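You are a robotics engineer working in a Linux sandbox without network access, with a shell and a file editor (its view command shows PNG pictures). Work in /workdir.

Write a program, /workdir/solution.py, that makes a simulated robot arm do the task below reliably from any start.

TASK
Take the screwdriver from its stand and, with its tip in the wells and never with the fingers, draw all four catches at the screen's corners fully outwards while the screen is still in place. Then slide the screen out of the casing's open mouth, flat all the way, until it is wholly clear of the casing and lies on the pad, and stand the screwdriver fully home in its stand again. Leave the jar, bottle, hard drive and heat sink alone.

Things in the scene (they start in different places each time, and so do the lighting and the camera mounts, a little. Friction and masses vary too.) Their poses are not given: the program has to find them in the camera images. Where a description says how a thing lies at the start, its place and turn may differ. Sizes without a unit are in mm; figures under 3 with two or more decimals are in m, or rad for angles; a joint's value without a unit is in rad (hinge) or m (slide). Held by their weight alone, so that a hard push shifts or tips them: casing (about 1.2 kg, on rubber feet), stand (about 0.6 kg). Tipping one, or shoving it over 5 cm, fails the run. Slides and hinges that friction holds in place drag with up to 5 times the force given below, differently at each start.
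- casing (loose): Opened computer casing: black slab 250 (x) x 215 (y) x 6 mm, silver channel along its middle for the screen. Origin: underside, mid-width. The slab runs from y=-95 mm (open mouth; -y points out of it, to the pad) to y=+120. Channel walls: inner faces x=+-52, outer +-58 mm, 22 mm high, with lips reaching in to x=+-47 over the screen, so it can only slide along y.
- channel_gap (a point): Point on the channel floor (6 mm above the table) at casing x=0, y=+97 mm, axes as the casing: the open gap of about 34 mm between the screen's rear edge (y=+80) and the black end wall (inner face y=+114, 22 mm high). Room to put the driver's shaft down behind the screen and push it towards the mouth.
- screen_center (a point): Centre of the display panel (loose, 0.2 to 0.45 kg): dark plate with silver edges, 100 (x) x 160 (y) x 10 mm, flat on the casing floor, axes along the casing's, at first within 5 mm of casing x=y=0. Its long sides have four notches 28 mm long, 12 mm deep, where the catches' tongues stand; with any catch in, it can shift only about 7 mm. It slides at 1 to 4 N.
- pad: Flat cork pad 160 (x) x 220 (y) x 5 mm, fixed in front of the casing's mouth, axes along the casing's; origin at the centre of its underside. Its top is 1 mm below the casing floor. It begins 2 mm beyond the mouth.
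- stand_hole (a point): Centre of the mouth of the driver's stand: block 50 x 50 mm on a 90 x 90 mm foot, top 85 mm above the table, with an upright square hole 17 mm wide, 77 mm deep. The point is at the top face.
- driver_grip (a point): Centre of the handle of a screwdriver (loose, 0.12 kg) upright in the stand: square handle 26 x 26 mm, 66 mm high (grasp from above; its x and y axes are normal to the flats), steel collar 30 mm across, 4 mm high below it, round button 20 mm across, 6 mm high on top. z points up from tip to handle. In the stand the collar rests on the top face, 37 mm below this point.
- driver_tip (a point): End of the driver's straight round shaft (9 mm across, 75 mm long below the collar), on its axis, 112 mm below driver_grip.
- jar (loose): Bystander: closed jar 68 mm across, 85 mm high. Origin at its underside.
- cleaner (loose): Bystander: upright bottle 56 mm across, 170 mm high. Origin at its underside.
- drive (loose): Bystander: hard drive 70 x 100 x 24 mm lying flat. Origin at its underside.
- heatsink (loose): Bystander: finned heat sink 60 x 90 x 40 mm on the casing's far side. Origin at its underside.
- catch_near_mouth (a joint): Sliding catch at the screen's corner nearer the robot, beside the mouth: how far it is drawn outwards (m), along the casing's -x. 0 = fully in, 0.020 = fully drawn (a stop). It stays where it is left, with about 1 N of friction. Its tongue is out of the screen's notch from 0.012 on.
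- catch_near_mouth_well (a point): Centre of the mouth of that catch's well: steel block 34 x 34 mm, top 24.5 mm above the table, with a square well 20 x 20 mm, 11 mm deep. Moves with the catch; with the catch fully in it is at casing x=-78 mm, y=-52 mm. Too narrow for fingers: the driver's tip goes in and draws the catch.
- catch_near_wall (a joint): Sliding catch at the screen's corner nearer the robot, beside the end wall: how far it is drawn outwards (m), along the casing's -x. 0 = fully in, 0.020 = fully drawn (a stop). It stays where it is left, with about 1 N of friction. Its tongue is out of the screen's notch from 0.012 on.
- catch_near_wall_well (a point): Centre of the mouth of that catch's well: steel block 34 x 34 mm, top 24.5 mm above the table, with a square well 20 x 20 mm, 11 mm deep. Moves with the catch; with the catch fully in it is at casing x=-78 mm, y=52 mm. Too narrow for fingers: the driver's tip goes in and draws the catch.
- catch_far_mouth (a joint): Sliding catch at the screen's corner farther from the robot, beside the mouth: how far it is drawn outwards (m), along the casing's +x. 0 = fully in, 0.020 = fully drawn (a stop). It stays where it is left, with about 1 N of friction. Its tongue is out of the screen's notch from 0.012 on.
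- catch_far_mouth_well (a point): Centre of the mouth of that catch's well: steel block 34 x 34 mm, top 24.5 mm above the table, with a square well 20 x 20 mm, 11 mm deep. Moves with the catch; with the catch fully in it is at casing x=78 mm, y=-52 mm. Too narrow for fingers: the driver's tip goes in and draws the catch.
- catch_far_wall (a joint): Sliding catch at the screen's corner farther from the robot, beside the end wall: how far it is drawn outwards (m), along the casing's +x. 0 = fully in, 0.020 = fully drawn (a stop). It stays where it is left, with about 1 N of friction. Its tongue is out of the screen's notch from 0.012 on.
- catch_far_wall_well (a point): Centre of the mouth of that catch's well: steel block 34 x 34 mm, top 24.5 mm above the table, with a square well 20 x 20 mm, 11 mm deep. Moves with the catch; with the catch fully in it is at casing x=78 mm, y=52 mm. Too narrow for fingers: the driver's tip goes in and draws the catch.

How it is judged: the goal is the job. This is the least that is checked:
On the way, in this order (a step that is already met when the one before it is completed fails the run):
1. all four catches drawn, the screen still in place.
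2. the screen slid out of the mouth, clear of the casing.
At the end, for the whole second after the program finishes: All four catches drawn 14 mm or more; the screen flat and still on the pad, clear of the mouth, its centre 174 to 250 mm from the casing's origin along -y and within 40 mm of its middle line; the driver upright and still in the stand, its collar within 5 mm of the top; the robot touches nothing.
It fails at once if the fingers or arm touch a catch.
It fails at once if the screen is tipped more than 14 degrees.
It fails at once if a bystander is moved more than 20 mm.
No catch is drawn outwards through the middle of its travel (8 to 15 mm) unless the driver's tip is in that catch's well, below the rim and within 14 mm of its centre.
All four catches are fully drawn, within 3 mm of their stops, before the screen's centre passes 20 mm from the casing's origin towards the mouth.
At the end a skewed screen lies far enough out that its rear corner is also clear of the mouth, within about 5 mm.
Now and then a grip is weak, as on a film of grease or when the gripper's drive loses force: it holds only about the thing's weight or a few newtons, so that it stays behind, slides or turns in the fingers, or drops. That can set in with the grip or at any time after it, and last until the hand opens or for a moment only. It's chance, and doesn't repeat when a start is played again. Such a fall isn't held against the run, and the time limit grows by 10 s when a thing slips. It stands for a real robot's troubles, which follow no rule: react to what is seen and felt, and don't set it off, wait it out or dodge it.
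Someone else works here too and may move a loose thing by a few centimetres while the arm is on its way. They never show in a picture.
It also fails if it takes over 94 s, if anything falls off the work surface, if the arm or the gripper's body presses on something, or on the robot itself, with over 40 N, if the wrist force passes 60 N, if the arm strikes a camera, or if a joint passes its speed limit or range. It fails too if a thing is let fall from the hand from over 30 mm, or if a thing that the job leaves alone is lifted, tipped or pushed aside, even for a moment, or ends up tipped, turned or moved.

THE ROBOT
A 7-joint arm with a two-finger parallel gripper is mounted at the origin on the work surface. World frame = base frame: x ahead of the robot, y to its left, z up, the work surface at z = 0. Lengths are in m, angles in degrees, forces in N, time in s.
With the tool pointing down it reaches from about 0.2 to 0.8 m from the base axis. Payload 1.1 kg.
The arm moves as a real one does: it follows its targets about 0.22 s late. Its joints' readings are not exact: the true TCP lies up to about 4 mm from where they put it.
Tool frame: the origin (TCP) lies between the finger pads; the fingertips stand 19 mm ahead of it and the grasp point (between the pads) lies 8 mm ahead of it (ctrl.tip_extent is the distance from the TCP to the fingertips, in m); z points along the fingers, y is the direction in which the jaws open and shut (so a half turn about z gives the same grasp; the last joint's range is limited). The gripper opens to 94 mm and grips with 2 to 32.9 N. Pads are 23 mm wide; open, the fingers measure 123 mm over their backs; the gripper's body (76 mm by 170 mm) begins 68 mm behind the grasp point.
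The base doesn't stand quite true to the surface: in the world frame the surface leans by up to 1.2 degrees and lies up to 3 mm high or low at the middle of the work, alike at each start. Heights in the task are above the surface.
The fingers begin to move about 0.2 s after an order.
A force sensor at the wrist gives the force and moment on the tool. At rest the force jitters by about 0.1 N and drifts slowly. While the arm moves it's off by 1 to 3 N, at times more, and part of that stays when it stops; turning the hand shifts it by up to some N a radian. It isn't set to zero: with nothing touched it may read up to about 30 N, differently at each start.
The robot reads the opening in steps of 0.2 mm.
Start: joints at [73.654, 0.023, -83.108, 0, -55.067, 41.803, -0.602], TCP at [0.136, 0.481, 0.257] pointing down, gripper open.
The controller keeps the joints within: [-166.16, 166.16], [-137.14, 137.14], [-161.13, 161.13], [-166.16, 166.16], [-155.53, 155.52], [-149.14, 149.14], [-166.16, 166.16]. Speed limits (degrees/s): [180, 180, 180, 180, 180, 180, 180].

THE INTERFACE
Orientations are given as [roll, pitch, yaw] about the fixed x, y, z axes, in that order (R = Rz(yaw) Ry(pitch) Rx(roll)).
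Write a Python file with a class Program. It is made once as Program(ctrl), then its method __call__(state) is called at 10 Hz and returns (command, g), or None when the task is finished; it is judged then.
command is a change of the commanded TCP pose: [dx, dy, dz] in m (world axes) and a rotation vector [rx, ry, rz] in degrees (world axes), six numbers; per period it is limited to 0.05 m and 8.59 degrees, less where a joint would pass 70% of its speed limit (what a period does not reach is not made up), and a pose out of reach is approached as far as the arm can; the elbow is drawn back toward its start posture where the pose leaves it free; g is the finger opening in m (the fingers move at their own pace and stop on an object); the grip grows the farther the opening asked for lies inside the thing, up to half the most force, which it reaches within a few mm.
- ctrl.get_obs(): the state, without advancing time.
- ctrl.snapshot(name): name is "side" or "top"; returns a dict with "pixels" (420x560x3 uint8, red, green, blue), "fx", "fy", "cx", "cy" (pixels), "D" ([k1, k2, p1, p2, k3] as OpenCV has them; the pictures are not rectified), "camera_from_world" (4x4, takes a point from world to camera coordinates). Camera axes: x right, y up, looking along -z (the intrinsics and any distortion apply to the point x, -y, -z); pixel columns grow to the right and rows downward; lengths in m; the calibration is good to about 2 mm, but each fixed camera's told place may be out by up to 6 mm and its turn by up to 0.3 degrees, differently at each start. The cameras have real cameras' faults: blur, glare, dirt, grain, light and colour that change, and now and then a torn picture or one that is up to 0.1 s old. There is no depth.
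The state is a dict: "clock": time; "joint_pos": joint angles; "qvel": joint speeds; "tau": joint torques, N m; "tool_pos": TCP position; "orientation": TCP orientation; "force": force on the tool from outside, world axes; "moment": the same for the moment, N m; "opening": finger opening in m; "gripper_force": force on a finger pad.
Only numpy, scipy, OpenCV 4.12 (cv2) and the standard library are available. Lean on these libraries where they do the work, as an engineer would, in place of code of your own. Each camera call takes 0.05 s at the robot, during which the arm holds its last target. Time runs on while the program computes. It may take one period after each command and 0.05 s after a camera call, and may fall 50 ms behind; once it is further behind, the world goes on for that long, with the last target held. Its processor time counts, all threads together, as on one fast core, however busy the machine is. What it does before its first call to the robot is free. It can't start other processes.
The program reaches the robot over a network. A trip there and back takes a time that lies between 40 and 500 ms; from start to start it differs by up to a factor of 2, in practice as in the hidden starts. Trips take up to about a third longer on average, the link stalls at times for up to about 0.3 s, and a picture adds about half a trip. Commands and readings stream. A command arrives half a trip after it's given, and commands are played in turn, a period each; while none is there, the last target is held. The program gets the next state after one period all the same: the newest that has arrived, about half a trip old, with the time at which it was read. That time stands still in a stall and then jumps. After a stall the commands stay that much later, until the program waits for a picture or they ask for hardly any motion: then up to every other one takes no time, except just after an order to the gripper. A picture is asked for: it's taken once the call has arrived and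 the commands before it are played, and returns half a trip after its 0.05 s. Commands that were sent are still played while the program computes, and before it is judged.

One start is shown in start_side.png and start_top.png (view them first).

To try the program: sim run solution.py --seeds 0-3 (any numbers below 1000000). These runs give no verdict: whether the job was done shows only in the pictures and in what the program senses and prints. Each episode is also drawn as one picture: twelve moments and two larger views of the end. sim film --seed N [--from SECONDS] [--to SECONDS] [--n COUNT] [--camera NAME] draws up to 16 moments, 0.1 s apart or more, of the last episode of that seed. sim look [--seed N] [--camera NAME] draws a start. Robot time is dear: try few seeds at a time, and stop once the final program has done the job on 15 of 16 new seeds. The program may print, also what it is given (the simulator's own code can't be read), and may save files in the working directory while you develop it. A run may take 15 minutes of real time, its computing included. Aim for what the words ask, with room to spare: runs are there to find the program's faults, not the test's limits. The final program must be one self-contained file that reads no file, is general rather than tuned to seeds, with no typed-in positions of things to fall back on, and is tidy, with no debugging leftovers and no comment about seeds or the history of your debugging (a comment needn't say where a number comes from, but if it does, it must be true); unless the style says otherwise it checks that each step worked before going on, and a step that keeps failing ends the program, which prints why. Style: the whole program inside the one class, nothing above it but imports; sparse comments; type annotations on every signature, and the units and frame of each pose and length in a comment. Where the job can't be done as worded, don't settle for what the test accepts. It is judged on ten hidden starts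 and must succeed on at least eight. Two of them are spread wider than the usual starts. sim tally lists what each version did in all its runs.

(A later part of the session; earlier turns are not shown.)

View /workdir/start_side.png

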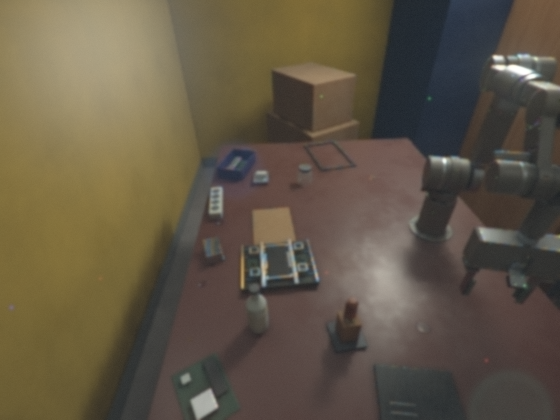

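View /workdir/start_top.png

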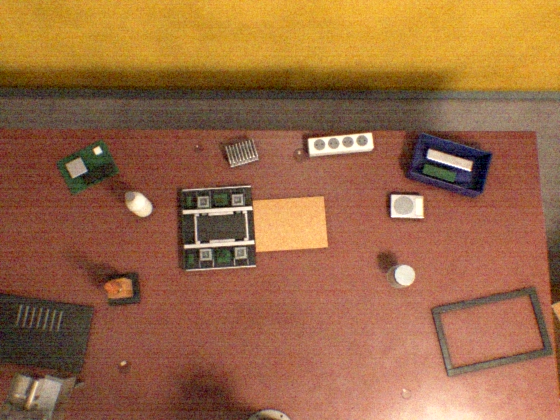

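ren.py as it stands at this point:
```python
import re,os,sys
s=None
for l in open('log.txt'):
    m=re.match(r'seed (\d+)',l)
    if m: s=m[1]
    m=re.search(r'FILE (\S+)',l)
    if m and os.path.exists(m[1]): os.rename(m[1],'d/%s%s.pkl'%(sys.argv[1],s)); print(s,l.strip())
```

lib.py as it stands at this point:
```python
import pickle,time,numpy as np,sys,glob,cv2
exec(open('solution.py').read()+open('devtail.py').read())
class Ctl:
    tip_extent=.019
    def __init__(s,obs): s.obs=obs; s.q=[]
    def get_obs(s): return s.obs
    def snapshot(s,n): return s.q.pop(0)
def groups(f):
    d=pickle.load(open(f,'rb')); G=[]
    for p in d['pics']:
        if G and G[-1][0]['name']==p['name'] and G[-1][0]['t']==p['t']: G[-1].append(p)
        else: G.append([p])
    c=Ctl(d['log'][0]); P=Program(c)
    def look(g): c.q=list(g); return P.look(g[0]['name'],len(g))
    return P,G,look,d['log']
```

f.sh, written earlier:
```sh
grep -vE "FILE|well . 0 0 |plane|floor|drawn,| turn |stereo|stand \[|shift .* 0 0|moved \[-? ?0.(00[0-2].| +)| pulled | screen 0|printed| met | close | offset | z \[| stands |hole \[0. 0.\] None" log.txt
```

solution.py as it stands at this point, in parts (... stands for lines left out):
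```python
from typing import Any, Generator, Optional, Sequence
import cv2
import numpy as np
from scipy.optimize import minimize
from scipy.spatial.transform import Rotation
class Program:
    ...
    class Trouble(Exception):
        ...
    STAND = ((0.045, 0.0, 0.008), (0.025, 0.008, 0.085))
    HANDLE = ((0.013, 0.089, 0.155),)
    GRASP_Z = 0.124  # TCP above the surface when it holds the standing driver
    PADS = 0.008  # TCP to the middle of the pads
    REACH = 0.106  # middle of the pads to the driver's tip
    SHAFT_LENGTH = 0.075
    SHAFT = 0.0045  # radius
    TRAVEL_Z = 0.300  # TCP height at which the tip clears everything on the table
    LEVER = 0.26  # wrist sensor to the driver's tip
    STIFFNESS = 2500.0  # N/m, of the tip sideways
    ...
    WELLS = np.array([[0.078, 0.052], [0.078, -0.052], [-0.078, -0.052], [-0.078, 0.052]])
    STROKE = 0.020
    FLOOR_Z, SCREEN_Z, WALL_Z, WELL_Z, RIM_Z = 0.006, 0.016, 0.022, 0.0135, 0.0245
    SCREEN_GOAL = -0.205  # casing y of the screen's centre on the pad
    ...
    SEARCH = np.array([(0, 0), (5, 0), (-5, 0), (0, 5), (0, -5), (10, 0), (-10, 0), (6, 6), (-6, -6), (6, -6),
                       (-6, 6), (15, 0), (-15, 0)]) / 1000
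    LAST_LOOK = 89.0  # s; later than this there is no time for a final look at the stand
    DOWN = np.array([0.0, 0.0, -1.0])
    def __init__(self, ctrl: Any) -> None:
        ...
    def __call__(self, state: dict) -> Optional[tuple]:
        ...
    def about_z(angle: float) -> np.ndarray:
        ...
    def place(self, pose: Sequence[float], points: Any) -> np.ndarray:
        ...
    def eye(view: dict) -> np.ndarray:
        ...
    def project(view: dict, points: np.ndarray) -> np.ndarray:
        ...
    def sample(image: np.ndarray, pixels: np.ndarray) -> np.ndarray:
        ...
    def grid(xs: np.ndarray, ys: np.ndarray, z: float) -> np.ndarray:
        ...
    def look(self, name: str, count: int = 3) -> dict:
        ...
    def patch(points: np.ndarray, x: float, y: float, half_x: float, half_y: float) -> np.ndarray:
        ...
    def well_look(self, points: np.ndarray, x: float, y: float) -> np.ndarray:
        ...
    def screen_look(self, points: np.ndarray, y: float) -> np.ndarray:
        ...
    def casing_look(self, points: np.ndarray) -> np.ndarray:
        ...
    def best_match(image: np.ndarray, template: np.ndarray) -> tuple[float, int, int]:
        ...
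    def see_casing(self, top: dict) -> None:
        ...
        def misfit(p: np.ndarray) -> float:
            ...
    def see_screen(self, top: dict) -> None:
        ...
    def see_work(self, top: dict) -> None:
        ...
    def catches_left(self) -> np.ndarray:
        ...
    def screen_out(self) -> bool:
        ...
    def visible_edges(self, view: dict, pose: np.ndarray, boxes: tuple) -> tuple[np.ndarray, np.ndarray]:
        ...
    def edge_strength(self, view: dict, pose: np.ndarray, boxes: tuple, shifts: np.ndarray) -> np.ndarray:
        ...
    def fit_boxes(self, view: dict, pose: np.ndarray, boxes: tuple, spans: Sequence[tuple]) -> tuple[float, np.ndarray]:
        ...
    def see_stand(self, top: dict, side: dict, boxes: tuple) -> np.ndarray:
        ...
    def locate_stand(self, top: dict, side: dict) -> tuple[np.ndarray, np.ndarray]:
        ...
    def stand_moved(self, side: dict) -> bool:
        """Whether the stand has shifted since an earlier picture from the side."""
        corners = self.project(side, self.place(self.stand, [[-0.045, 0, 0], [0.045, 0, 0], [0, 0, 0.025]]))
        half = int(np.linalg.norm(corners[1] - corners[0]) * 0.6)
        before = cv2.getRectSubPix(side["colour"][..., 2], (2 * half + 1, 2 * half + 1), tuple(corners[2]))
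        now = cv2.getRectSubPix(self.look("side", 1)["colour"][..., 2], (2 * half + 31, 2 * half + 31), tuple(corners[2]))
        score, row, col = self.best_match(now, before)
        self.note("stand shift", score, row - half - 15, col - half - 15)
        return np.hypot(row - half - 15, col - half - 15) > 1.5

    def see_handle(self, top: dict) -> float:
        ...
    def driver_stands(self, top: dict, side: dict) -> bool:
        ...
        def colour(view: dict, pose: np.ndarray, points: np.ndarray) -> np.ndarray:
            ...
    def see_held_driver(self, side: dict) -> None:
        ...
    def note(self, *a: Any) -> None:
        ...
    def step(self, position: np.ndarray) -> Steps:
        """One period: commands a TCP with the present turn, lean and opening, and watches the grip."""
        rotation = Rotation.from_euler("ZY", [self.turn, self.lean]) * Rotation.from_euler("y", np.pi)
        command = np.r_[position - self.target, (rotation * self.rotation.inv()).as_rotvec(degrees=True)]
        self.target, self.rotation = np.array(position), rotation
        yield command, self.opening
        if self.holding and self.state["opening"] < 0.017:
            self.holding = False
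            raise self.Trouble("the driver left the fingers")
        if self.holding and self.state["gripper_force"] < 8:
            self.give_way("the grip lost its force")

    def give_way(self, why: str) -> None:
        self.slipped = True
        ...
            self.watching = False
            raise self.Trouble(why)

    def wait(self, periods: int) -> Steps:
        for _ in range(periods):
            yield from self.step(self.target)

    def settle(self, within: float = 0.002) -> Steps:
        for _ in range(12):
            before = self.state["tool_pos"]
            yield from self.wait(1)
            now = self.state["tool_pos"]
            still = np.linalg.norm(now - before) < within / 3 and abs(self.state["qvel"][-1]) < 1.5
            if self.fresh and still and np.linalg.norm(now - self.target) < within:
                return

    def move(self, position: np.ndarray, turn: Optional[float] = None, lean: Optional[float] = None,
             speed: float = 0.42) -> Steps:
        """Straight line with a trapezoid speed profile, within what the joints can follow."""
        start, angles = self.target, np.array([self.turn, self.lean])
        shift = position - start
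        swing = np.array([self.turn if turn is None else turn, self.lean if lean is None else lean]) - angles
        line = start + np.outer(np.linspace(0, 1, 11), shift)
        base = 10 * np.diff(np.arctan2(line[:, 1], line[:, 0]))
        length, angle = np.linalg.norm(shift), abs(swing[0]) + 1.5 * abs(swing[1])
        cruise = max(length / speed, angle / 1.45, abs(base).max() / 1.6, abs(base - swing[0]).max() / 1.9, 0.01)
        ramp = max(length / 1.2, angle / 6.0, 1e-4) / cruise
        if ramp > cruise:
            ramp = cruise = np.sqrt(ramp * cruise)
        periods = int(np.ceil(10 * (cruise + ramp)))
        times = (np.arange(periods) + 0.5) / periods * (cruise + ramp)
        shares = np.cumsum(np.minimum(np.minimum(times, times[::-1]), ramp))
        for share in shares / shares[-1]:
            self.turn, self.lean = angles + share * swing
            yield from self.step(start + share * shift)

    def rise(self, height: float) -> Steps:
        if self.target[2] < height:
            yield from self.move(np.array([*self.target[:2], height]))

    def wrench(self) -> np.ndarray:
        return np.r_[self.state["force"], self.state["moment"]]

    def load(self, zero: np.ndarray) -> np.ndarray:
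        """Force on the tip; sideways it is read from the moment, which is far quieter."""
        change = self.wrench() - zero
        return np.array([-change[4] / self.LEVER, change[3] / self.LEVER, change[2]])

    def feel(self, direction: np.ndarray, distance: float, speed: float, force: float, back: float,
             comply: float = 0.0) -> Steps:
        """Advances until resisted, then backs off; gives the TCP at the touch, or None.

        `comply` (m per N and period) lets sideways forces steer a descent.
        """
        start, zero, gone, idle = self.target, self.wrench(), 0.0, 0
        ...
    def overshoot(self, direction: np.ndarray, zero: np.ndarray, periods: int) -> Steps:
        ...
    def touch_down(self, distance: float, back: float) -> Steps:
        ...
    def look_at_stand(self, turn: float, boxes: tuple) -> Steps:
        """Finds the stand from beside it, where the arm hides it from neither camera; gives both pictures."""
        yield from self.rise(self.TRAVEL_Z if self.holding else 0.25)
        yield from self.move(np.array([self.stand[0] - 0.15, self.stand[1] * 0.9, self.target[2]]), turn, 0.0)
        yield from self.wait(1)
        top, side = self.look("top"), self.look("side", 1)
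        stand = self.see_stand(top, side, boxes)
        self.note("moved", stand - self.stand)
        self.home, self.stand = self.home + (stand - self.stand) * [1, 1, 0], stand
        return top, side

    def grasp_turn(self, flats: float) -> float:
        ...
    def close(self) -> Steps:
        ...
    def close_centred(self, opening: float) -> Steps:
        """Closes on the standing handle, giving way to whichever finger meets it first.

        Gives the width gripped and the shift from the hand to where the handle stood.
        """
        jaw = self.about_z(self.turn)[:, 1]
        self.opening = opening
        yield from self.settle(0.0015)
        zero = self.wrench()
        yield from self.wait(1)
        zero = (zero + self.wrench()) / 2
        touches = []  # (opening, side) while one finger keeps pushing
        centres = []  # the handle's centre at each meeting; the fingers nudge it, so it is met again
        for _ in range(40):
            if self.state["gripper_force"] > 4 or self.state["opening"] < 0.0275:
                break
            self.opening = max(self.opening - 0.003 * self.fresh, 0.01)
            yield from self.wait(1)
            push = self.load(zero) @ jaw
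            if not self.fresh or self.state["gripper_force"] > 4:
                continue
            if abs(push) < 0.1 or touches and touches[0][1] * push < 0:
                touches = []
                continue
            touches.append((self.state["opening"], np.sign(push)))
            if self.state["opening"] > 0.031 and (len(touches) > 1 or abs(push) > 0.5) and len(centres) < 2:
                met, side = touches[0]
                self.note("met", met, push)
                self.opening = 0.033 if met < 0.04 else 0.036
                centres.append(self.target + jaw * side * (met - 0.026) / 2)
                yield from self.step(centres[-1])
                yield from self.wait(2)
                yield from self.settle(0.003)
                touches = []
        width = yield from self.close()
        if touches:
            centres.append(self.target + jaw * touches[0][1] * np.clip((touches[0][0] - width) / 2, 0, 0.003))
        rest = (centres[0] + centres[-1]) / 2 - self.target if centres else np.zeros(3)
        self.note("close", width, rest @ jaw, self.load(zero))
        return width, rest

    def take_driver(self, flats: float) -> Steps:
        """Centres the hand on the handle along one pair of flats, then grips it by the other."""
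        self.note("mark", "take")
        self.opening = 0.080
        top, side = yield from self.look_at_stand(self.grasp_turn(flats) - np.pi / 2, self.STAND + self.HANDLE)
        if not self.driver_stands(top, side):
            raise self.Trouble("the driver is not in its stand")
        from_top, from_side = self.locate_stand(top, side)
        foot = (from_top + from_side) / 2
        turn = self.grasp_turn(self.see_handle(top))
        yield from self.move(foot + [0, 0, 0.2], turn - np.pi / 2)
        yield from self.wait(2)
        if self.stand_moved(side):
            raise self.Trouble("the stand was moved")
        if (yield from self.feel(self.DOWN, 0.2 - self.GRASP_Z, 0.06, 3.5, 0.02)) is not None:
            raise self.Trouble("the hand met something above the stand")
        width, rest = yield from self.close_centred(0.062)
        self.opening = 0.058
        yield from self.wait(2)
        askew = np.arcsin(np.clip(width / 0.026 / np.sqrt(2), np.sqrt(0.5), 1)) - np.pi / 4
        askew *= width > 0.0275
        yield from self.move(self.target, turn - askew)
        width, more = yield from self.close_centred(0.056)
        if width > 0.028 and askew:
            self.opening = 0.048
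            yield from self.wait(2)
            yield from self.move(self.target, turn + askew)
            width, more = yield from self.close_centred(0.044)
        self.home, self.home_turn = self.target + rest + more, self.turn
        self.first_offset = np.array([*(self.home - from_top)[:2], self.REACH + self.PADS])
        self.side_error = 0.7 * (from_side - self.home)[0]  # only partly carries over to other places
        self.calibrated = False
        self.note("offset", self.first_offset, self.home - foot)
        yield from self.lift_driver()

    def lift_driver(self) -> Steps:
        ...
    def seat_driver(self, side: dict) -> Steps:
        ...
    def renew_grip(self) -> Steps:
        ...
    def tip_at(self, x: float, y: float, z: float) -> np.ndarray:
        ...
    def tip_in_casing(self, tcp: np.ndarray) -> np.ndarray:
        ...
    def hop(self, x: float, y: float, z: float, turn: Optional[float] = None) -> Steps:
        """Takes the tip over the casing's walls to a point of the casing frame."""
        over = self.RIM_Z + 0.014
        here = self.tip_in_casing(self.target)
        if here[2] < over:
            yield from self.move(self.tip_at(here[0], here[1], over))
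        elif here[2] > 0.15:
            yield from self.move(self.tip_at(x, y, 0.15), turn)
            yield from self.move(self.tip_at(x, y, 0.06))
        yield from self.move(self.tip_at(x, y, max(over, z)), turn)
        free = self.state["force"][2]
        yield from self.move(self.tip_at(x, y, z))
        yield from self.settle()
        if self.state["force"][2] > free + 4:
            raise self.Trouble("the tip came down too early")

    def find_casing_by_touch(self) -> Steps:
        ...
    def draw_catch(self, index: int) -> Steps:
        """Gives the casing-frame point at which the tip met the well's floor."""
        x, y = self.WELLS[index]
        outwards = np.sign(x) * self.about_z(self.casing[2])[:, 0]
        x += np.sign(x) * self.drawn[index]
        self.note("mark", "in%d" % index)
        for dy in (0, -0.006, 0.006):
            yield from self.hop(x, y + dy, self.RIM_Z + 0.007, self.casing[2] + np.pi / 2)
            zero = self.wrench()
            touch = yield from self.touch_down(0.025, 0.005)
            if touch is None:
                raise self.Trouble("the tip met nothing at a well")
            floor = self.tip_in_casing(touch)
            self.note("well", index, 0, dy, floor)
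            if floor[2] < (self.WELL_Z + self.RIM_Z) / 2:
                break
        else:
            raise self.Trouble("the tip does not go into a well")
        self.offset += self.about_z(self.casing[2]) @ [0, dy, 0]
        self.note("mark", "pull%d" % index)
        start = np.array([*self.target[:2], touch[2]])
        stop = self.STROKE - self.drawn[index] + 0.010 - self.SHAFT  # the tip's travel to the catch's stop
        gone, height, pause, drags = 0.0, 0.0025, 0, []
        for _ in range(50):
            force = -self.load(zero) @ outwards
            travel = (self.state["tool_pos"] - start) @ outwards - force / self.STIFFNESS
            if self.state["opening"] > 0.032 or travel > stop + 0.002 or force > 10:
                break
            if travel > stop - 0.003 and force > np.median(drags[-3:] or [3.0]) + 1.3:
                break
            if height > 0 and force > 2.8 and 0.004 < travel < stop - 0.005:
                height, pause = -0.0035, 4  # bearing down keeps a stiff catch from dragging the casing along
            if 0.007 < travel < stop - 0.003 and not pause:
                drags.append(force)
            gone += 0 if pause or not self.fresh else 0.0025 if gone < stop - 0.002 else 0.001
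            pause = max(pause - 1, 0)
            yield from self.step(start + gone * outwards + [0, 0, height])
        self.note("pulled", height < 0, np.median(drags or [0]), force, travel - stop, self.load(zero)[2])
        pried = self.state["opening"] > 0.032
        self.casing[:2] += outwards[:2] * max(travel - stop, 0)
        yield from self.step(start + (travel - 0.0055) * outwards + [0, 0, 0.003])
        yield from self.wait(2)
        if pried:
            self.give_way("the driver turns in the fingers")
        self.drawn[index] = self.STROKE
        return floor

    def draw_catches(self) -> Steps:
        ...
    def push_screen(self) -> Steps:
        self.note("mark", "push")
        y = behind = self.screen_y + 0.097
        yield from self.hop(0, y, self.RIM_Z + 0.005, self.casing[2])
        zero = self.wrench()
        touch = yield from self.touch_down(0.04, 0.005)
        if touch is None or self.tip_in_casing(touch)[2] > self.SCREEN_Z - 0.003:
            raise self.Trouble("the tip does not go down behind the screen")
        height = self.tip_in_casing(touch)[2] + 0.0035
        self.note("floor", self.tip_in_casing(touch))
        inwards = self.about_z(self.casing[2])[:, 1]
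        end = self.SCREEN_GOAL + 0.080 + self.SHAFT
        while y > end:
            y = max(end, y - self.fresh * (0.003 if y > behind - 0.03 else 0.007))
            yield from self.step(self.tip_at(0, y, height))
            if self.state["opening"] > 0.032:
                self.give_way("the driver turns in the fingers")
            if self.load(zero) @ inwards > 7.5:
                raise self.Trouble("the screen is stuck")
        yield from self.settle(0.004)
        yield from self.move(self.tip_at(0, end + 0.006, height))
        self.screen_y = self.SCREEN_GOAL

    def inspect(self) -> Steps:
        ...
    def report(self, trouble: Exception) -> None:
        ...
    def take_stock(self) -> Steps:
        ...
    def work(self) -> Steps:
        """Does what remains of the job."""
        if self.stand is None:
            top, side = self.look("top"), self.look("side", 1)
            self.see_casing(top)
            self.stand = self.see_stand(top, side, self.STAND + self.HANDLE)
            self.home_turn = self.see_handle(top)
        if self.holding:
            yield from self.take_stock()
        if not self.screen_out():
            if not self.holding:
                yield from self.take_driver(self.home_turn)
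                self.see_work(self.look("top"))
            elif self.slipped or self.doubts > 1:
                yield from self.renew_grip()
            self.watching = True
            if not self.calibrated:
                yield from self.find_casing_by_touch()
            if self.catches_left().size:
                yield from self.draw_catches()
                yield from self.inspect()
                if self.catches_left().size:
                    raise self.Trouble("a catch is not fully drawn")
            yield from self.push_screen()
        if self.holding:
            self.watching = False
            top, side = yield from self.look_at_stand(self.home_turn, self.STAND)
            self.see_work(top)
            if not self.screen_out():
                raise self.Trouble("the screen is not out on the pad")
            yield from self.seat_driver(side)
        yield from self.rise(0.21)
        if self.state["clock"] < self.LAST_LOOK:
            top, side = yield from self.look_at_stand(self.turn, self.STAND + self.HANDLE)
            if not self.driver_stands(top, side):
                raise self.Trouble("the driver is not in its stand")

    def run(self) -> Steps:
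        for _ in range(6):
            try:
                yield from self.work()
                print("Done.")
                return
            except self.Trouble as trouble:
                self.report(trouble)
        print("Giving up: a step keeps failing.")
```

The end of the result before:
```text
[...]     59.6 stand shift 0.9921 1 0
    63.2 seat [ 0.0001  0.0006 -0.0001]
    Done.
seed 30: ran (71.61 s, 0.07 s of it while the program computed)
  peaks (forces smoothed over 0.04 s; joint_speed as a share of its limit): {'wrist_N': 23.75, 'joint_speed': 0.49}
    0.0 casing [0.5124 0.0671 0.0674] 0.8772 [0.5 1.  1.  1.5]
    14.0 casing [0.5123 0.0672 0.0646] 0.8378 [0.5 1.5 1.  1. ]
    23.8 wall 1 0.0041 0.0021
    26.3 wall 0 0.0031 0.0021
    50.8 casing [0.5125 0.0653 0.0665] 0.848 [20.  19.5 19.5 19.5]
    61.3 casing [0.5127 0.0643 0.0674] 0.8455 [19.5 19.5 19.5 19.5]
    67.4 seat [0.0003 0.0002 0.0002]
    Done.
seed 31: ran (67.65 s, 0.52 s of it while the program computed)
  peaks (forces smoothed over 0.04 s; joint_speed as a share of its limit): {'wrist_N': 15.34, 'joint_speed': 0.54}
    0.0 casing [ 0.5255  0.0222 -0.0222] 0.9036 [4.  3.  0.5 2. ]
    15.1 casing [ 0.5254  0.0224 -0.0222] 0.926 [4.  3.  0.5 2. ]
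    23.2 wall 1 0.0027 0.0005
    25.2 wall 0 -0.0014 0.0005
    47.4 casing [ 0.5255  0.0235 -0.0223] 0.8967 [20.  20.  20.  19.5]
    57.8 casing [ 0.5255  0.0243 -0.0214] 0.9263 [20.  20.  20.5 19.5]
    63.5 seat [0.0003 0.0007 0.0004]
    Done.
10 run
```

```bash
cd /workdir; awk '/^seed/{p=($2=="25:"||$2=="26:"||$2=="30:")} p' log.txt | grep -E "^seed|met|close|offset|moved|hole|seat|stereo|pulled"; grep -E "moved" log.txt | awk '$1>50 && $1<63'; sim tally | tail -2
```

View /workdir/solution.py [1,70]

```text
seed 25: ran (71.65 s, 0.15 s of it while the program computed)
    3.4 moved [ 0.0002 -0.0005  0.0233]
    3.4 stereo 1.114 [[ 0.4828 -0.4239 -0.0049] [ 0.4853 -0.4244 -0.0045]]
    8.7 close 0.0279 0.0 [ 0.3822 -0.2846  2.1689]
    13.1 close 0.0259 -0.0009 [-0.0974  0.1294  0.2677]
    13.1 offset [ 0.0015 -0.0011  0.114 ] [ 0.0003 -0.0009  0.124 ]
    30.6 pulled True 4.3149 5.9962 -0.0021 10.0115
    36.0 pulled True 3.788 5.5659 -0.0019 9.7131
    41.1 pulled False 1.7073 3.0344 -0.0002 -0.6256
    46.8 pulled False 1.039 3.4146 -0.0003 -0.5998
    59.4 moved [-0.0002  0.0005 -0.0233]
    64.8 hole [0. 0.] None
    67.3 seat [0.0027 0.0011 0.0006]
    69.6 moved [-0.001   0.      0.0033]
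seed 26: ran (73.58 s, 0.09 s of it while the program computed)
    1.6 moved [ 0.0005 -0.0007 -0.01  ]
    1.6 stereo 1.3044 [[0.4688 0.4115 0.0024] [0.4774 0.4095 0.0025]]
    6.2 met 0.0426 -0.1333
    7.0 met 0.036 0.2875
    8.4 close 0.0324 -0.0027 [ 0.0683 -0.0871 -0.5873]
    12.4 close 0.035 0.0008 [-0.0791  0.1367 -0.1487]
    15.2 close 0.0265 0.0005 [-0.0195  0.2012  0.7806]
    15.2 offset [ 0.0073 -0.0064  0.114 ] [ 0.0031 -0.0054  0.124 ]
    31.8 pulled False 2.5413 4.624 -0.0005 0.9354
    36.8 pulled True 4.2167 6.3121 -0.0007 9.0325
    41.8 pulled False 2.1557 4.2719 -0.0017 -0.7356
    47.0 pulled False 2.4736 4.167 -0.0007 -0.7188
    60.4 moved [-0.0005 -0.      0.    ]
    67.1 hole [0. 0.] None
    69.4 seat [-0.0015  0.0019  0.001 ]
    71.7 moved [ 0.0017 -0.0008  0.    ]
seed 30: ran (71.61 s, 0.07 s of it while the program computed)
    3.4 moved [0.     0.0005 0.    ]
    3.4 stereo 1.1457 [[ 0.5227 -0.3672 -0.0086] [ 0.5352 -0.3692 -0.0066]]
    8.9 close 0.0259 -0.0026 [-0.1938  0.0886  1.4709]
    12.8 close 0.0259 -0.0026 [-0.1713 -0.2364  1.1094]
    12.8 offset [ 0.0028 -0.0023  0.114 ] [-0.0035 -0.0012  0.124 ]
    31.0 pulled False 1.1172 2.4353 -0.0005 0.3863
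    36.2 pulled True 2.9665 5.3691 -0.0022 10.0639
    42.3 pulled True 4.0343 5.9593 -0.0005 6.2308
    48.5 pulled True 3.982 5.3805 -0.0005 5.7442
    61.3 moved [-0.0003  0.      0.    ]
    65.1 hole [0. 0.] None
    67.4 seat [0.0003 0.0002 0.0002]
    69.7 moved [ 0.0005 -0.0005  0.    ]
    58.8 moved [ 0.0002  0.0003 -0.0333]
    61.6 moved [ 0.001  -0.0005  0.0133]
    60.1 moved [ 0.      0.0005 -0.01  ]
    59.4 moved [-0.0002  0.0005 -0.0233]
    60.4 moved [-0.0005 -0.      0.    ]
    57.0 moved [ 0.      0.0003 -0.0233]
    56.0 moved [0.     0.0007 0.    ]
    57.4 moved [0.     0.001  0.0333]
    61.3 moved [-0.0003  0.      0.    ]
    57.8 moved [ 0.0012  0.0003 -0.0233]
version 8, dev.py: 10 runs, on seeds 15,20,24-31; peak wrist force 24 N, highest fall 0 mm, largest shift of a thing to be left alone 0 mm
The program as it stands hasn't run.
```

```text
     1	from typing import Any, Generator, Optional, Sequence
     2	
     3	import cv2
     4	import numpy as np
     5	from scipy.optimize import minimize
     6	from scipy.spatial.transform import Rotation
     7	
     8	
     9	class Program:
    10	    """Draws a casing's four catches with a screwdriver and slides the screen out.
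    11	
    12	    Lengths are in m, angles in rad, forces in N, moments in N m. Positions are in the
    13	    world frame unless said otherwise. A flat pose is (x, y, yaw). The hand points
    14	    down unless it has a `lean`, which is about the jaws' axis; its `turn` is about
    15	    world z and is 0 with the jaws along world y.
    16	    The cameras place things to about a centimetre; touch supplies the rest.
    17	    """
    18	
    19	    Steps = Generator[tuple, None, Any]
    20	
    21	    class Trouble(Exception):
    22	        """A step did not work; the job is taken up again from what is then seen."""
    23	
    24	    # Stand frame: (half width, bottom, top) of foot, block and the standing driver's handle.
    25	    STAND = ((0.045, 0.0, 0.008), (0.025, 0.008, 0.085))
    26	    HANDLE = ((0.013, 0.089, 0.155),)
    27	    GRASP_Z = 0.124  # TCP above the surface when it holds the standing driver
    28	    PADS = 0.008  # TCP to the middle of the pads
    29	    REACH = 0.106  # middle of the pads to the driver's tip
    30	    SHAFT_LENGTH = 0.075
    31	    SHAFT = 0.0045  # radius
    32	    TRAVEL_Z = 0.300  # TCP height at which the tip clears everything on the table
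    33	    LEVER = 0.26  # wrist sensor to the driver's tip
    34	    STIFFNESS = 2500.0  # N/m, of the tip sideways
    35	    # Casing frame: wells with the catches in, in working order; heights above the surface.
    36	    WELLS = np.array([[0.078, 0.052], [0.078, -0.052], [-0.078, -0.052], [-0.078, 0.052]])
    37	    STROKE = 0.020
    38	    FLOOR_Z, SCREEN_Z, WALL_Z, WELL_Z, RIM_Z = 0.006, 0.016, 0.022, 0.0135, 0.0245
    39	    SCREEN_GOAL = -0.205  # casing y of the screen's centre on the pad
    40	    # Hand frame: where to try for the stand's hole. The driver can only turn along x.
    41	    SEARCH = np.array([(0, 0), (5, 0), (-5, 0), (0, 5), (0, -5), (10, 0), (-10, 0), (6, 6), (-6, -6), (6, -6),
    42	                       (-6, 6), (15, 0), (-15, 0)]) / 1000
    43	    LAST_LOOK = 89.0  # s; later than this there is no time for a final look at the stand
    44	    DOWN = np.array([0.0, 0.0, -1.0])
    45	
    46	    def __init__(self, ctrl: Any) -> None:
    47	        self.ctrl = ctrl
    48	        self.state = ctrl.get_obs()
    49	        self.fresh = True  # whether the state is newer than the one before
    50	        self.target = np.array(self.state["tool_pos"])  # commanded TCP
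    51	        self.rotation = Rotation.from_euler("xyz", self.state["orientation"], degrees=True)
    52	        self.turn = float(np.radians(self.state["orientation"][2] % 360 - 180))
    53	        self.lean = 0.0
    54	        self.opening = 0.080
    55	        self.holding = False
    56	        self.watching = False  # whether a grip that gives way interrupts the work
    57	        self.slipped = False  # the grip has given way since it was taken
    58	        self.doubts = 0  # troubles since the grip was taken
    59	        self.tilt, self.reach = 0.0, self.REACH  # the driver in the hand; tilt is about the jaws' axis
    60	        self.casing: Optional[np.ndarray] = None  # flat pose, as the top camera has it
    61	        self.drawn = np.zeros(4)  # travel of each catch
    62	        self.screen_y = 0.0  # casing frame
    63	        self.stand: Optional[np.ndarray] = None  # flat pose, as the top camera has it
    64	        self.home = np.zeros(3)  # TCP with the held driver home in the stand
    65	        self.home_turn = 0.0
    66	        self.first_offset = np.zeros(3)  # the offset as found at the stand
    67	        self.offset = np.zeros(3)  # from a point as seen to the TCP that puts the tip there
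    68	        self.calibrated = False  # whether the offset has been felt out at the casing
    69	        self.side_error = 0.0  # along world x, of what the side camera sees
    70	        self.slope = np.zeros(2)  # rise of the casing along its x and y
[860 lines total]
```

```bash
cd /workdir; python3 - <<'E'
s=open('solution.py').read()
a='''        rest = (centres[0]'''
s=s.replace(a,'''        elif abs(self.load(zero) @ jaw) > 0.25:  # slid unfelt until the shaft met the hole's wall
            centres.append(self.target + jaw * np.sign(self.load(zero) @ jaw) * 0.0025)
'''+a)
open('solution.py','w').write(s)
open('fault.py','w').write('''
_Q=Program
class Program(_Q):
    """Emulates a weak grip by asking for hardly any squeeze from a chosen phase until the hand opens."""
    def __call__(s,st):
        ph=getattr(s,'ph',0)
        if ph==0 and s.holding and s.tag==FTAG: s.ph=ph=1; s.note('FAULT on')
        if ph==1 and s.opening>.03: s.ph=ph=2; s.note('FAULT off')
        if ph==1:
            if int(st['clock']*10)%50==0: s.note('true grip',st['gripper_force'])
            if FMASK and st['opening']>.02: st=dict(st,gripper_force=16.4)
        r=super().__call__(st)
        if r is not None and ph==1 and s.opening<.03: r=(r[0],FG)
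        return r
''')
E
cat > gof.sh <<'E'
(cat solution.py devtail.py fault.py; echo "FTAG='$2'; FMASK=$3; FG=$4") > devf.py; sim run devf.py --seeds $1 > log.txt; python3 ren.py f >/dev/null; bash f.sh
E
bash gof.sh 1 pull2 True .0255; bash gof.sh 2 push False .0255; bash gof.sh 3 cal True .0255
cat > t.py <<'E'
from lib import *
P,G,look,L=groups('d/r5.pkl'); S=[g for g in G if g[0]['name']=='side' and len(g)==1]; print([(round(g[0]['t'],1),g[0]['tag']) for g in S])
P.stand=np.array([.4667,-.3867,-.23]); ref=look([g for g in S if 71<g[0]['t']<72][0]); P.ctrl.c.q=list([g for g in S if 84<g[0]['t']<85][0]); print(P.stand_moved(ref))
E
python3 t.py
```

```text
seed 1: ran (65.96 s, 0.07 s of it while the program computed)
  peaks (forces smoothed over 0.04 s; joint_speed as a share of its limit): {'wrist_N': 16.07, 'joint_speed': 0.51}
    0.0 casing [0.5575 0.1482 0.3126] 0.9152 [0.5 5.  3.  2.5]
    12.6 casing [0.5574 0.1484 0.3131] 0.9366 [0.5 4.5 3.  2.5]
    20.6 wall 1 0.003 0.0014
    22.8 wall 0 0.0006 0.0014
    36.1 FAULT on
    40.0 true grip 16.446
    45.0 true grip 16.4417
    45.6 casing [0.5576 0.1484 0.3136] 0.8885 [20.  19.5 19.5 19.5]
    49.9 true grip 16.4446
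    54.9 true grip 16.4438
    55.9 casing [0.5576 0.1492 0.313 ] 0.8689 [20.  19.5 19.5 20. ]
    60.0 true grip 16.4455
    61.8 seat [0.0005 0.0005 0.0007]
    61.8 FAULT off
    Done.
1 run
seed 2: ran (68.1 s, 0.35 s of it while the program computed)
  peaks (forces smoothed over 0.04 s; joint_speed as a share of its limit): {'wrist_N': 23.69, 'joint_speed': 0.46}
    0.0 casing [ 0.6026  0.0698 -0.2905] 0.888 [3. 3. 4. 3.]
    14.7 casing [ 0.6027  0.0697 -0.2908] 0.9029 [3.  2.5 4.  3. ]
    23.6 wall 1 -0.0036 0.0019
    25.7 wall 0 -0.0019 0.0019
    47.4 casing [ 0.6029  0.0697 -0.2891] 0.8669 [20.  20.  19.5 20. ]
    47.4 FAULT on
    50.0 true grip 16.4501
    55.0 true grip 16.438
    57.8 casing [ 0.6029  0.0694 -0.2886] 0.8546 [20. 20. 20. 20.]
    60.0 true grip 16.4408
    63.7 seat [0.0007 0.0001 0.001 ]
    63.7 FAULT off
    Done.
1 run
seed 3: ran (68.33 s, 0.12 s of it while the program computed)
  peaks (forces smoothed over 0.04 s; joint_speed as a share of its limit): {'wrist_N': 13.61, 'joint_speed': 0.49}
    0.0 casing [0.5982 0.1572 0.0555] 0.9056 [2.  4.  4.  0.5]
    4.8 stand shift 0.9306 1 0
    15.5 casing [0.5982 0.1573 0.0558] 0.9231 [2.5 4.  4.  0.5]
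    15.5 FAULT on
    20.0 true grip 16.3945
    24.2 wall 1 -0.0001 0.0003
    25.0 true grip 16.3907
    26.6 wall 0 0.0027 0.0003
    30.0 true grip 16.4019
    35.0 true grip 16.4643
    40.0 true grip 16.3817
    45.0 true grip 16.4646
    48.2 casing [0.5984 0.1573 0.0573] 0.8864 [20.5 20.5 19.5 19.5]
    49.9 true grip 16.4386
    54.9 true grip 16.4232
    58.5 casing [0.5985 0.1583 0.0564] 0.8905 [20.5 20.5 19.5 19.5]
    60.0 true grip 16.4304
    64.2 seat [0.0005 0.0002 0.0006]
    64.2 FAULT off
    Done.
1 run
[(0.0, 'start'), (3.3, 'take'), (5.0, 'take'), (62.3, 'seat'), (64.6, 'seat'), (71.4, 'seat'), (73.7, 'seat'), (82.5, 'seat'), (84.6, 'seat'), (91.3, 'seat')]
0.0 stand shift 0.895 2 6
True
```

```bash
cd /workdir; python3 - <<'E'
s=open('solution.py').read()
def between(a,b,new):
    global s
    i=s.index(a); j=s.index(b,i) if b else len(s); s=s[:i]+new+s[j:]
def rep(a,b):
    global s
    assert a in s,a; s=s.replace(a,b)
between("    def settle(","    def rise(",'''    def settle(self, within: float = 0.002) -> Steps:
        """Waits for the arm to arrive, and makes up any part of the way that the controller dropped."""
        goal = self.target
        for _ in range(12):
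            before = self.state["tool_pos"]
            yield from self.wait(1)
            now = self.state["tool_pos"]
            still = self.fresh and np.linalg.norm(now - before) < within / 3 and abs(self.state["qvel"][-1]) < 1.5
            if still and np.linalg.norm(now - goal) < within:
                return
        if still and np.linalg.norm(now - goal) > 0.004 and self.state["force"][2] < self.free_force + 3:
            self.note("RESYNC", now - goal)
            self.target, self.rotation = now, Rotation.from_euler("xyz", self.state["orientation"], degrees=True)
            yield from self.move(goal, speed=0.04)
            yield from self.wait(6)

    def move(self, position: np.ndarray, turn: Optional[float] = None, lean: Optional[float] = None,
             speed: float = 0.42) -> Steps:
        """A line, bowed away from the base if need be, at a trapezoid speed that the joints can follow."""
        start, angles = self.target, np.array([self.turn, self.lean])
        shift = position - start
        swing = np.array([self.turn if turn is None else turn, self.lean if lean is None else lean]) - angles
        marks = np.linspace(0, 1, 21)
        line = (start + np.outer(marks, shift)) * [1, 1, 0]
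        radii = np.linalg.norm(line, axis=1)
        nearest = 1 + radii[1:-1].argmin()
        bow = line[nearest] / radii[nearest] * max(min(0.32, radii[0], radii[-1]) - radii[nearest], 0)
        line += np.outer(np.sin(np.pi * marks), bow)
        base = 20 * np.diff(np.arctan2(line[:, 1], line[:, 0]))
        speed = min(speed, np.interp(radii.max(), [0.7, 0.8], [0.42, 0.2]))
        length, angle = np.linalg.norm(shift), abs(swing[0]) + 1.5 * abs(swing[1])
        cruise = max(length / speed, angle / 1.45, abs(base).max() / 1.6, abs(base - swing[0]).max() / 1.9, 0.01)
        ramp = max(length / 1.2, angle / 6.0, 1e-4) / cruise
        if ramp > cruise:
            ramp = cruise = np.sqrt(ramp * cruise)
        periods = int(np.ceil(10 * (cruise + ramp)))
        times = (np.arange(periods) + 0.5) / periods * (cruise + ramp)
        shares = np.cumsum(np.minimum(np.minimum(times, times[::-1]), ramp))
        for share in shares / shares[-1]:
            self.turn, self.lean = angles + share * swing
            yield from self.step(start + share * shift + np.sin(np.pi * share) * bow)

''')
between("    def rise(","    def wrench(",'''    def rise(self, height: float) -> Steps:
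        """Straight up; far out, where the arm cannot reach high, the last part leads inwards."""
        if self.target[2] >= height:
            return
        inwards = min(0.72 / np.linalg.norm(self.target[:2]), 1)
        if inwards < 1 and self.target[2] < 0.22:
            yield from self.move(np.array([*self.target[:2], min(height, 0.22)]))
        yield from self.move(np.array([*self.target[:2] * (inwards if height > 0.22 else 1), height]))

''')
rep('''        self.lean = 0.0
''','''        self.lean = 0.0
        self.free_force = self.state["force"][2]  # upward reading with nothing touched
''')
rep('''        if self.holding and self.state["gripper_force"] < 8:
            self.give_way("the grip lost its force")
''','''        if self.holding and self.state["gripper_force"] < 8:
            self.give_way("the grip lost its force")
        if self.holding and not 0.023 < self.state["opening"] < self.width + 0.005:
            self.give_way("the driver has shifted in the fingers")
''')
rep('''            if self.state["opening"] > 0.032:
                self.give_way("the driver turns in the fingers")
''','')
rep('''        pried = self.state["opening"] > 0.032
''','')
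rep('''        if pried:
            self.give_way("the driver turns in the fingers")
''','')
rep('''self.state["opening"] > 0.032 or travel > stop''','''travel > stop''')
rep('''            self.tilt, self.reach = 0.0, self.REACH
            try''','''            self.tilt, self.reach, self.width = 0.0, self.REACH, self.state["opening"]
            try''')
rep('''        self.holding = False
        self.watching''','''        self.holding = False
        self.width = 0.026  # opening when the grip was taken
        self.watching''')
rep('''        self.home = np.zeros(3) ''','''        self.stand_alarm = False  # the side camera has just seen the stand move
        self.false_alarm = False  # it once did so wrongly, and is no longer asked
        self.home = np.zeros(3) ''')
rep('''        return np.hypot(row - half - 15, col - half - 15) > 1.5
''','''        self.stand_alarm = not self.false_alarm and np.hypot(row - half - 15, col - half - 15) > 1.5
        return self.stand_alarm
''')
rep('''        self.home, self.stand = self.home +''','''        self.false_alarm |= self.stand_alarm and np.linalg.norm((stand - self.stand)[:2]) < 0.004
        self.stand_alarm = False
        self.home, self.stand = self.home +''')
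rep("np.array([self.stand[0] - 0.15, self.stand[1] * 0.9, self.target[2]])","np.array([max(self.stand[0] - 0.15, 0.18), self.stand[1] * 0.9, self.target[2]])")
rep('''        self.opening = 0.080
        top, side = yield from self.look_at_stand(self.grasp''','''        self.opening = 0.080
        yield from self.wait(3 if self.state["opening"] < 0.07 else 0)
        top, side = yield from self.look_at_stand(self.grasp''')
rep('''        if not self.driver_stands(top, side):
            raise self.Trouble("the driver is not in its stand")
        from_top''','''        if self.first_offset.any() and not self.driver_stands(top, side):
            raise self.Trouble("the driver was dropped and is not in its stand")
        from_top''')
rep("yield from self.move(self.tip_at(x, y, 0.15), turn)","yield from self.move(self.tip_at(x / 2, y, 0.15), turn)")
rep("for _ in range(6):\n            try","for _ in range(8):\n            try")
rep('''            self.see_work(top)
            if not self.screen_out():
                raise self.Trouble("the screen is not out on the pad")
''','''            self.see_work(top)
            if not self.screen_out():
                raise self.Trouble("the screen is not out on the pad")
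''')
rep('''                print("Done.")''','''                print(f"Done: catches drawn {np.round(1000 * self.drawn)} mm, screen {-1000 * self.screen_y:.0f} mm out.")''')
open('solution.py','w').write(s)
open('fault.py','w').write('''
_Q=Program
class Program(_Q):
    def load(s,z):
        l=super().load(z)
        if FMODE=='blind' and getattr(s,'ph',0)==1 and s.doubts==0: l[:2]=0
        return l
    def __call__(s,st):
        ph=getattr(s,'ph',0)
        if ph==0 and s.holding and s.tag==FTAG:
            s.n=getattr(s,'n',0)+1
            if s.n>FN: s.ph=ph=1; s.note('FAULT on')
        if ph==1 and s.opening>.03: s.ph=ph=2; s.note('FAULT off')
        if ph==1 and FMODE=='force': st=dict(st,gripper_force=5.)
        return super().__call__(st)
''')
E
cat > gof.sh <<'E'
(cat solution.py devtail.py fault.py; echo "FTAG='$2'; FMODE='$3'; FN=$4") > devf.py; sim run devf.py --seeds $1 > log.txt; python3 ren.py f >/dev/null; bash f.sh
E
bash gof.sh 9 pull2 force 8; bash gof.sh 1 push force 45; bash gof.sh 3 cal blind 0;  bash gof.sh 7 take force 1
```

```text
seed 9: ran (84.87 s, 0.27 s of it while the program computed)
  peaks (forces smoothed over 0.04 s; joint_speed as a share of its limit): {'wrist_N': 14.99, 'joint_speed': 0.55}
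    0.0 casing [0.6118 0.1029 0.1873] 0.8928 [1. 1. 3. 1.]
    14.7 casing [0.6118 0.103  0.1884] 0.8975 [1. 1. 3. 1.]
    23.7 wall 1 -0.0035 0.0008
    25.7 wall 0 -0.0009 0.0008
    39.9 FAULT on
    39.9 GRIP pull2 5.0 0.0259
    At 40.0 s: the grip lost its force.
    42.4 casing [0.6118 0.1032 0.1858] 0.8482 [20.  20.5 19.   1. ]
    43.0 held 2.7993 [ 0.    -0.453] 0.12
    52.5 seat [0.0002 0.0003 0.0006]
    52.5 FAULT off
    64.6 casing [0.6119 0.103  0.1887] 0.8563 [20.  20.5 19.5 19.5]
    75.3 casing [0.6124 0.1014 0.1905] 0.8544 [20.  20.  19.5 19.5]
    80.8 seat [0.0003 0.0005 0.001 ]
    Done: catches drawn [20. 20. 20. 20.] mm, screen 204 mm out.
1 run
seed 1: ran (87.73 s, 0.13 s of it while the program computed)
  peaks (forces smoothed over 0.04 s; joint_speed as a share of its limit): {'wrist_N': 18.46, 'joint_speed': 0.51}
    0.0 casing [0.5575 0.1482 0.3126] 0.9152 [0.5 5.  3.  2.5]
    14.2 casing [0.5574 0.1484 0.3128] 0.9367 [0.5 4.5 3.  2.5]
    22.1 wall 1 0.0024 0.0016
    24.3 wall 0 0.0002 0.0016
    47.2 casing [0.5576 0.1484 0.3134] 0.8879 [20.  19.5 19.5 19.5]
    52.1 FAULT on
    52.1 GRIP push 5.0 0.0259
    At 52.2 s: the grip lost its force.
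    54.1 casing [0.5571 0.1494 0.3123] 0.736 [20.  20.  19.5 19.5]
    54.9 held 4.2389 [-1.5    -0.8437] 0.12
    64.2 seat [0.0003 0.0004 0.0008]
    64.2 FAULT off
    77.6 casing [0.5575 0.1492 0.3129] 0.8707 [20.  19.5 19.5 20. ]
    83.6 seat [0.0004 0.0008 0.0008]
    Done: catches drawn [20. 20. 20. 20.] mm, screen 202 mm out.
1 run
seed 3: ran (91.17 s, 0.13 s of it while the program computed)
  peaks (forces smoothed over 0.04 s; joint_speed as a share of its limit): {'wrist_N': 18.84, 'joint_speed': 0.49}
    0.0 casing [0.5982 0.1572 0.0555] 0.9056 [2.  4.  4.  0.5]
    4.8 stand shift 0.8844 0 -1
    14.9 casing [0.5982 0.1573 0.0558] 0.9231 [2.  4.  4.  0.5]
    14.9 FAULT on
    At 24.5 s: the tip did not meet the channel's wall.
    26.7 casing [0.5982 0.1572 0.0558] 0.9199 [2.  4.  4.  0.5]
    27.4 held 4.4687 [-10.5   0. ] 0.118
    31.7 stand shift 0.8657 1 0
    36.5 seat [0.0005 0.0004 0.0007]
    36.5 FAULT off
    47.7 wall 1 -0.0012 0.0008
    50.1 wall 0 0.0024 0.0008
    72.4 casing [0.5984 0.1573 0.0571] 0.8861 [20.5 20.5 19.5 19.5]
    82.8 casing [0.5985 0.1583 0.057 ] 0.8906 [20.5 20.5 19.5 19.5]
    85.2 stand shift 0.8853 0 -1
    88.8 seat [0.0001 0.0003 0.0012]
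    Done: catches drawn [21. 21. 20. 20.] mm, screen 206 mm out.
1 run
seed 7: ran (67.98 s, 0.32 s of it while the program computed)
  peaks (forces smoothed over 0.04 s; joint_speed as a share of its limit): {'wrist_N': 20.59, 'joint_speed': 0.46}
    0.0 casing [ 0.6258  0.0329 -0.1909] 0.9147 [2.5 1.5 0.5 2.5]
    3.7 stand shift 0.9264 1 0
    11.3 FAULT on
    11.3 GRIP take 5.0 0.0259
    At 11.4 s: the grip lost its force.
    11.4 FAULT off
    14.8 casing [ 0.6257  0.0329 -0.192 ] 0.9215 [2.5 1.5 0.5 2.5]
    23.4 wall 1 -0.0027 0.0007
    25.4 wall 0 -0.0016 0.0007
    47.5 casing [ 0.6252  0.0316 -0.1905] 0.9027 [20.5 20.  19.  19. ]
    58.3 casing [ 0.6252  0.0315 -0.19  ] 0.8958 [20. 20. 19. 19.]
    63.7 seat [0.0002 0.0004 0.001 ]
    Done: catches drawn [20. 20. 19. 19.] mm, screen 206 mm out.
1 run
```

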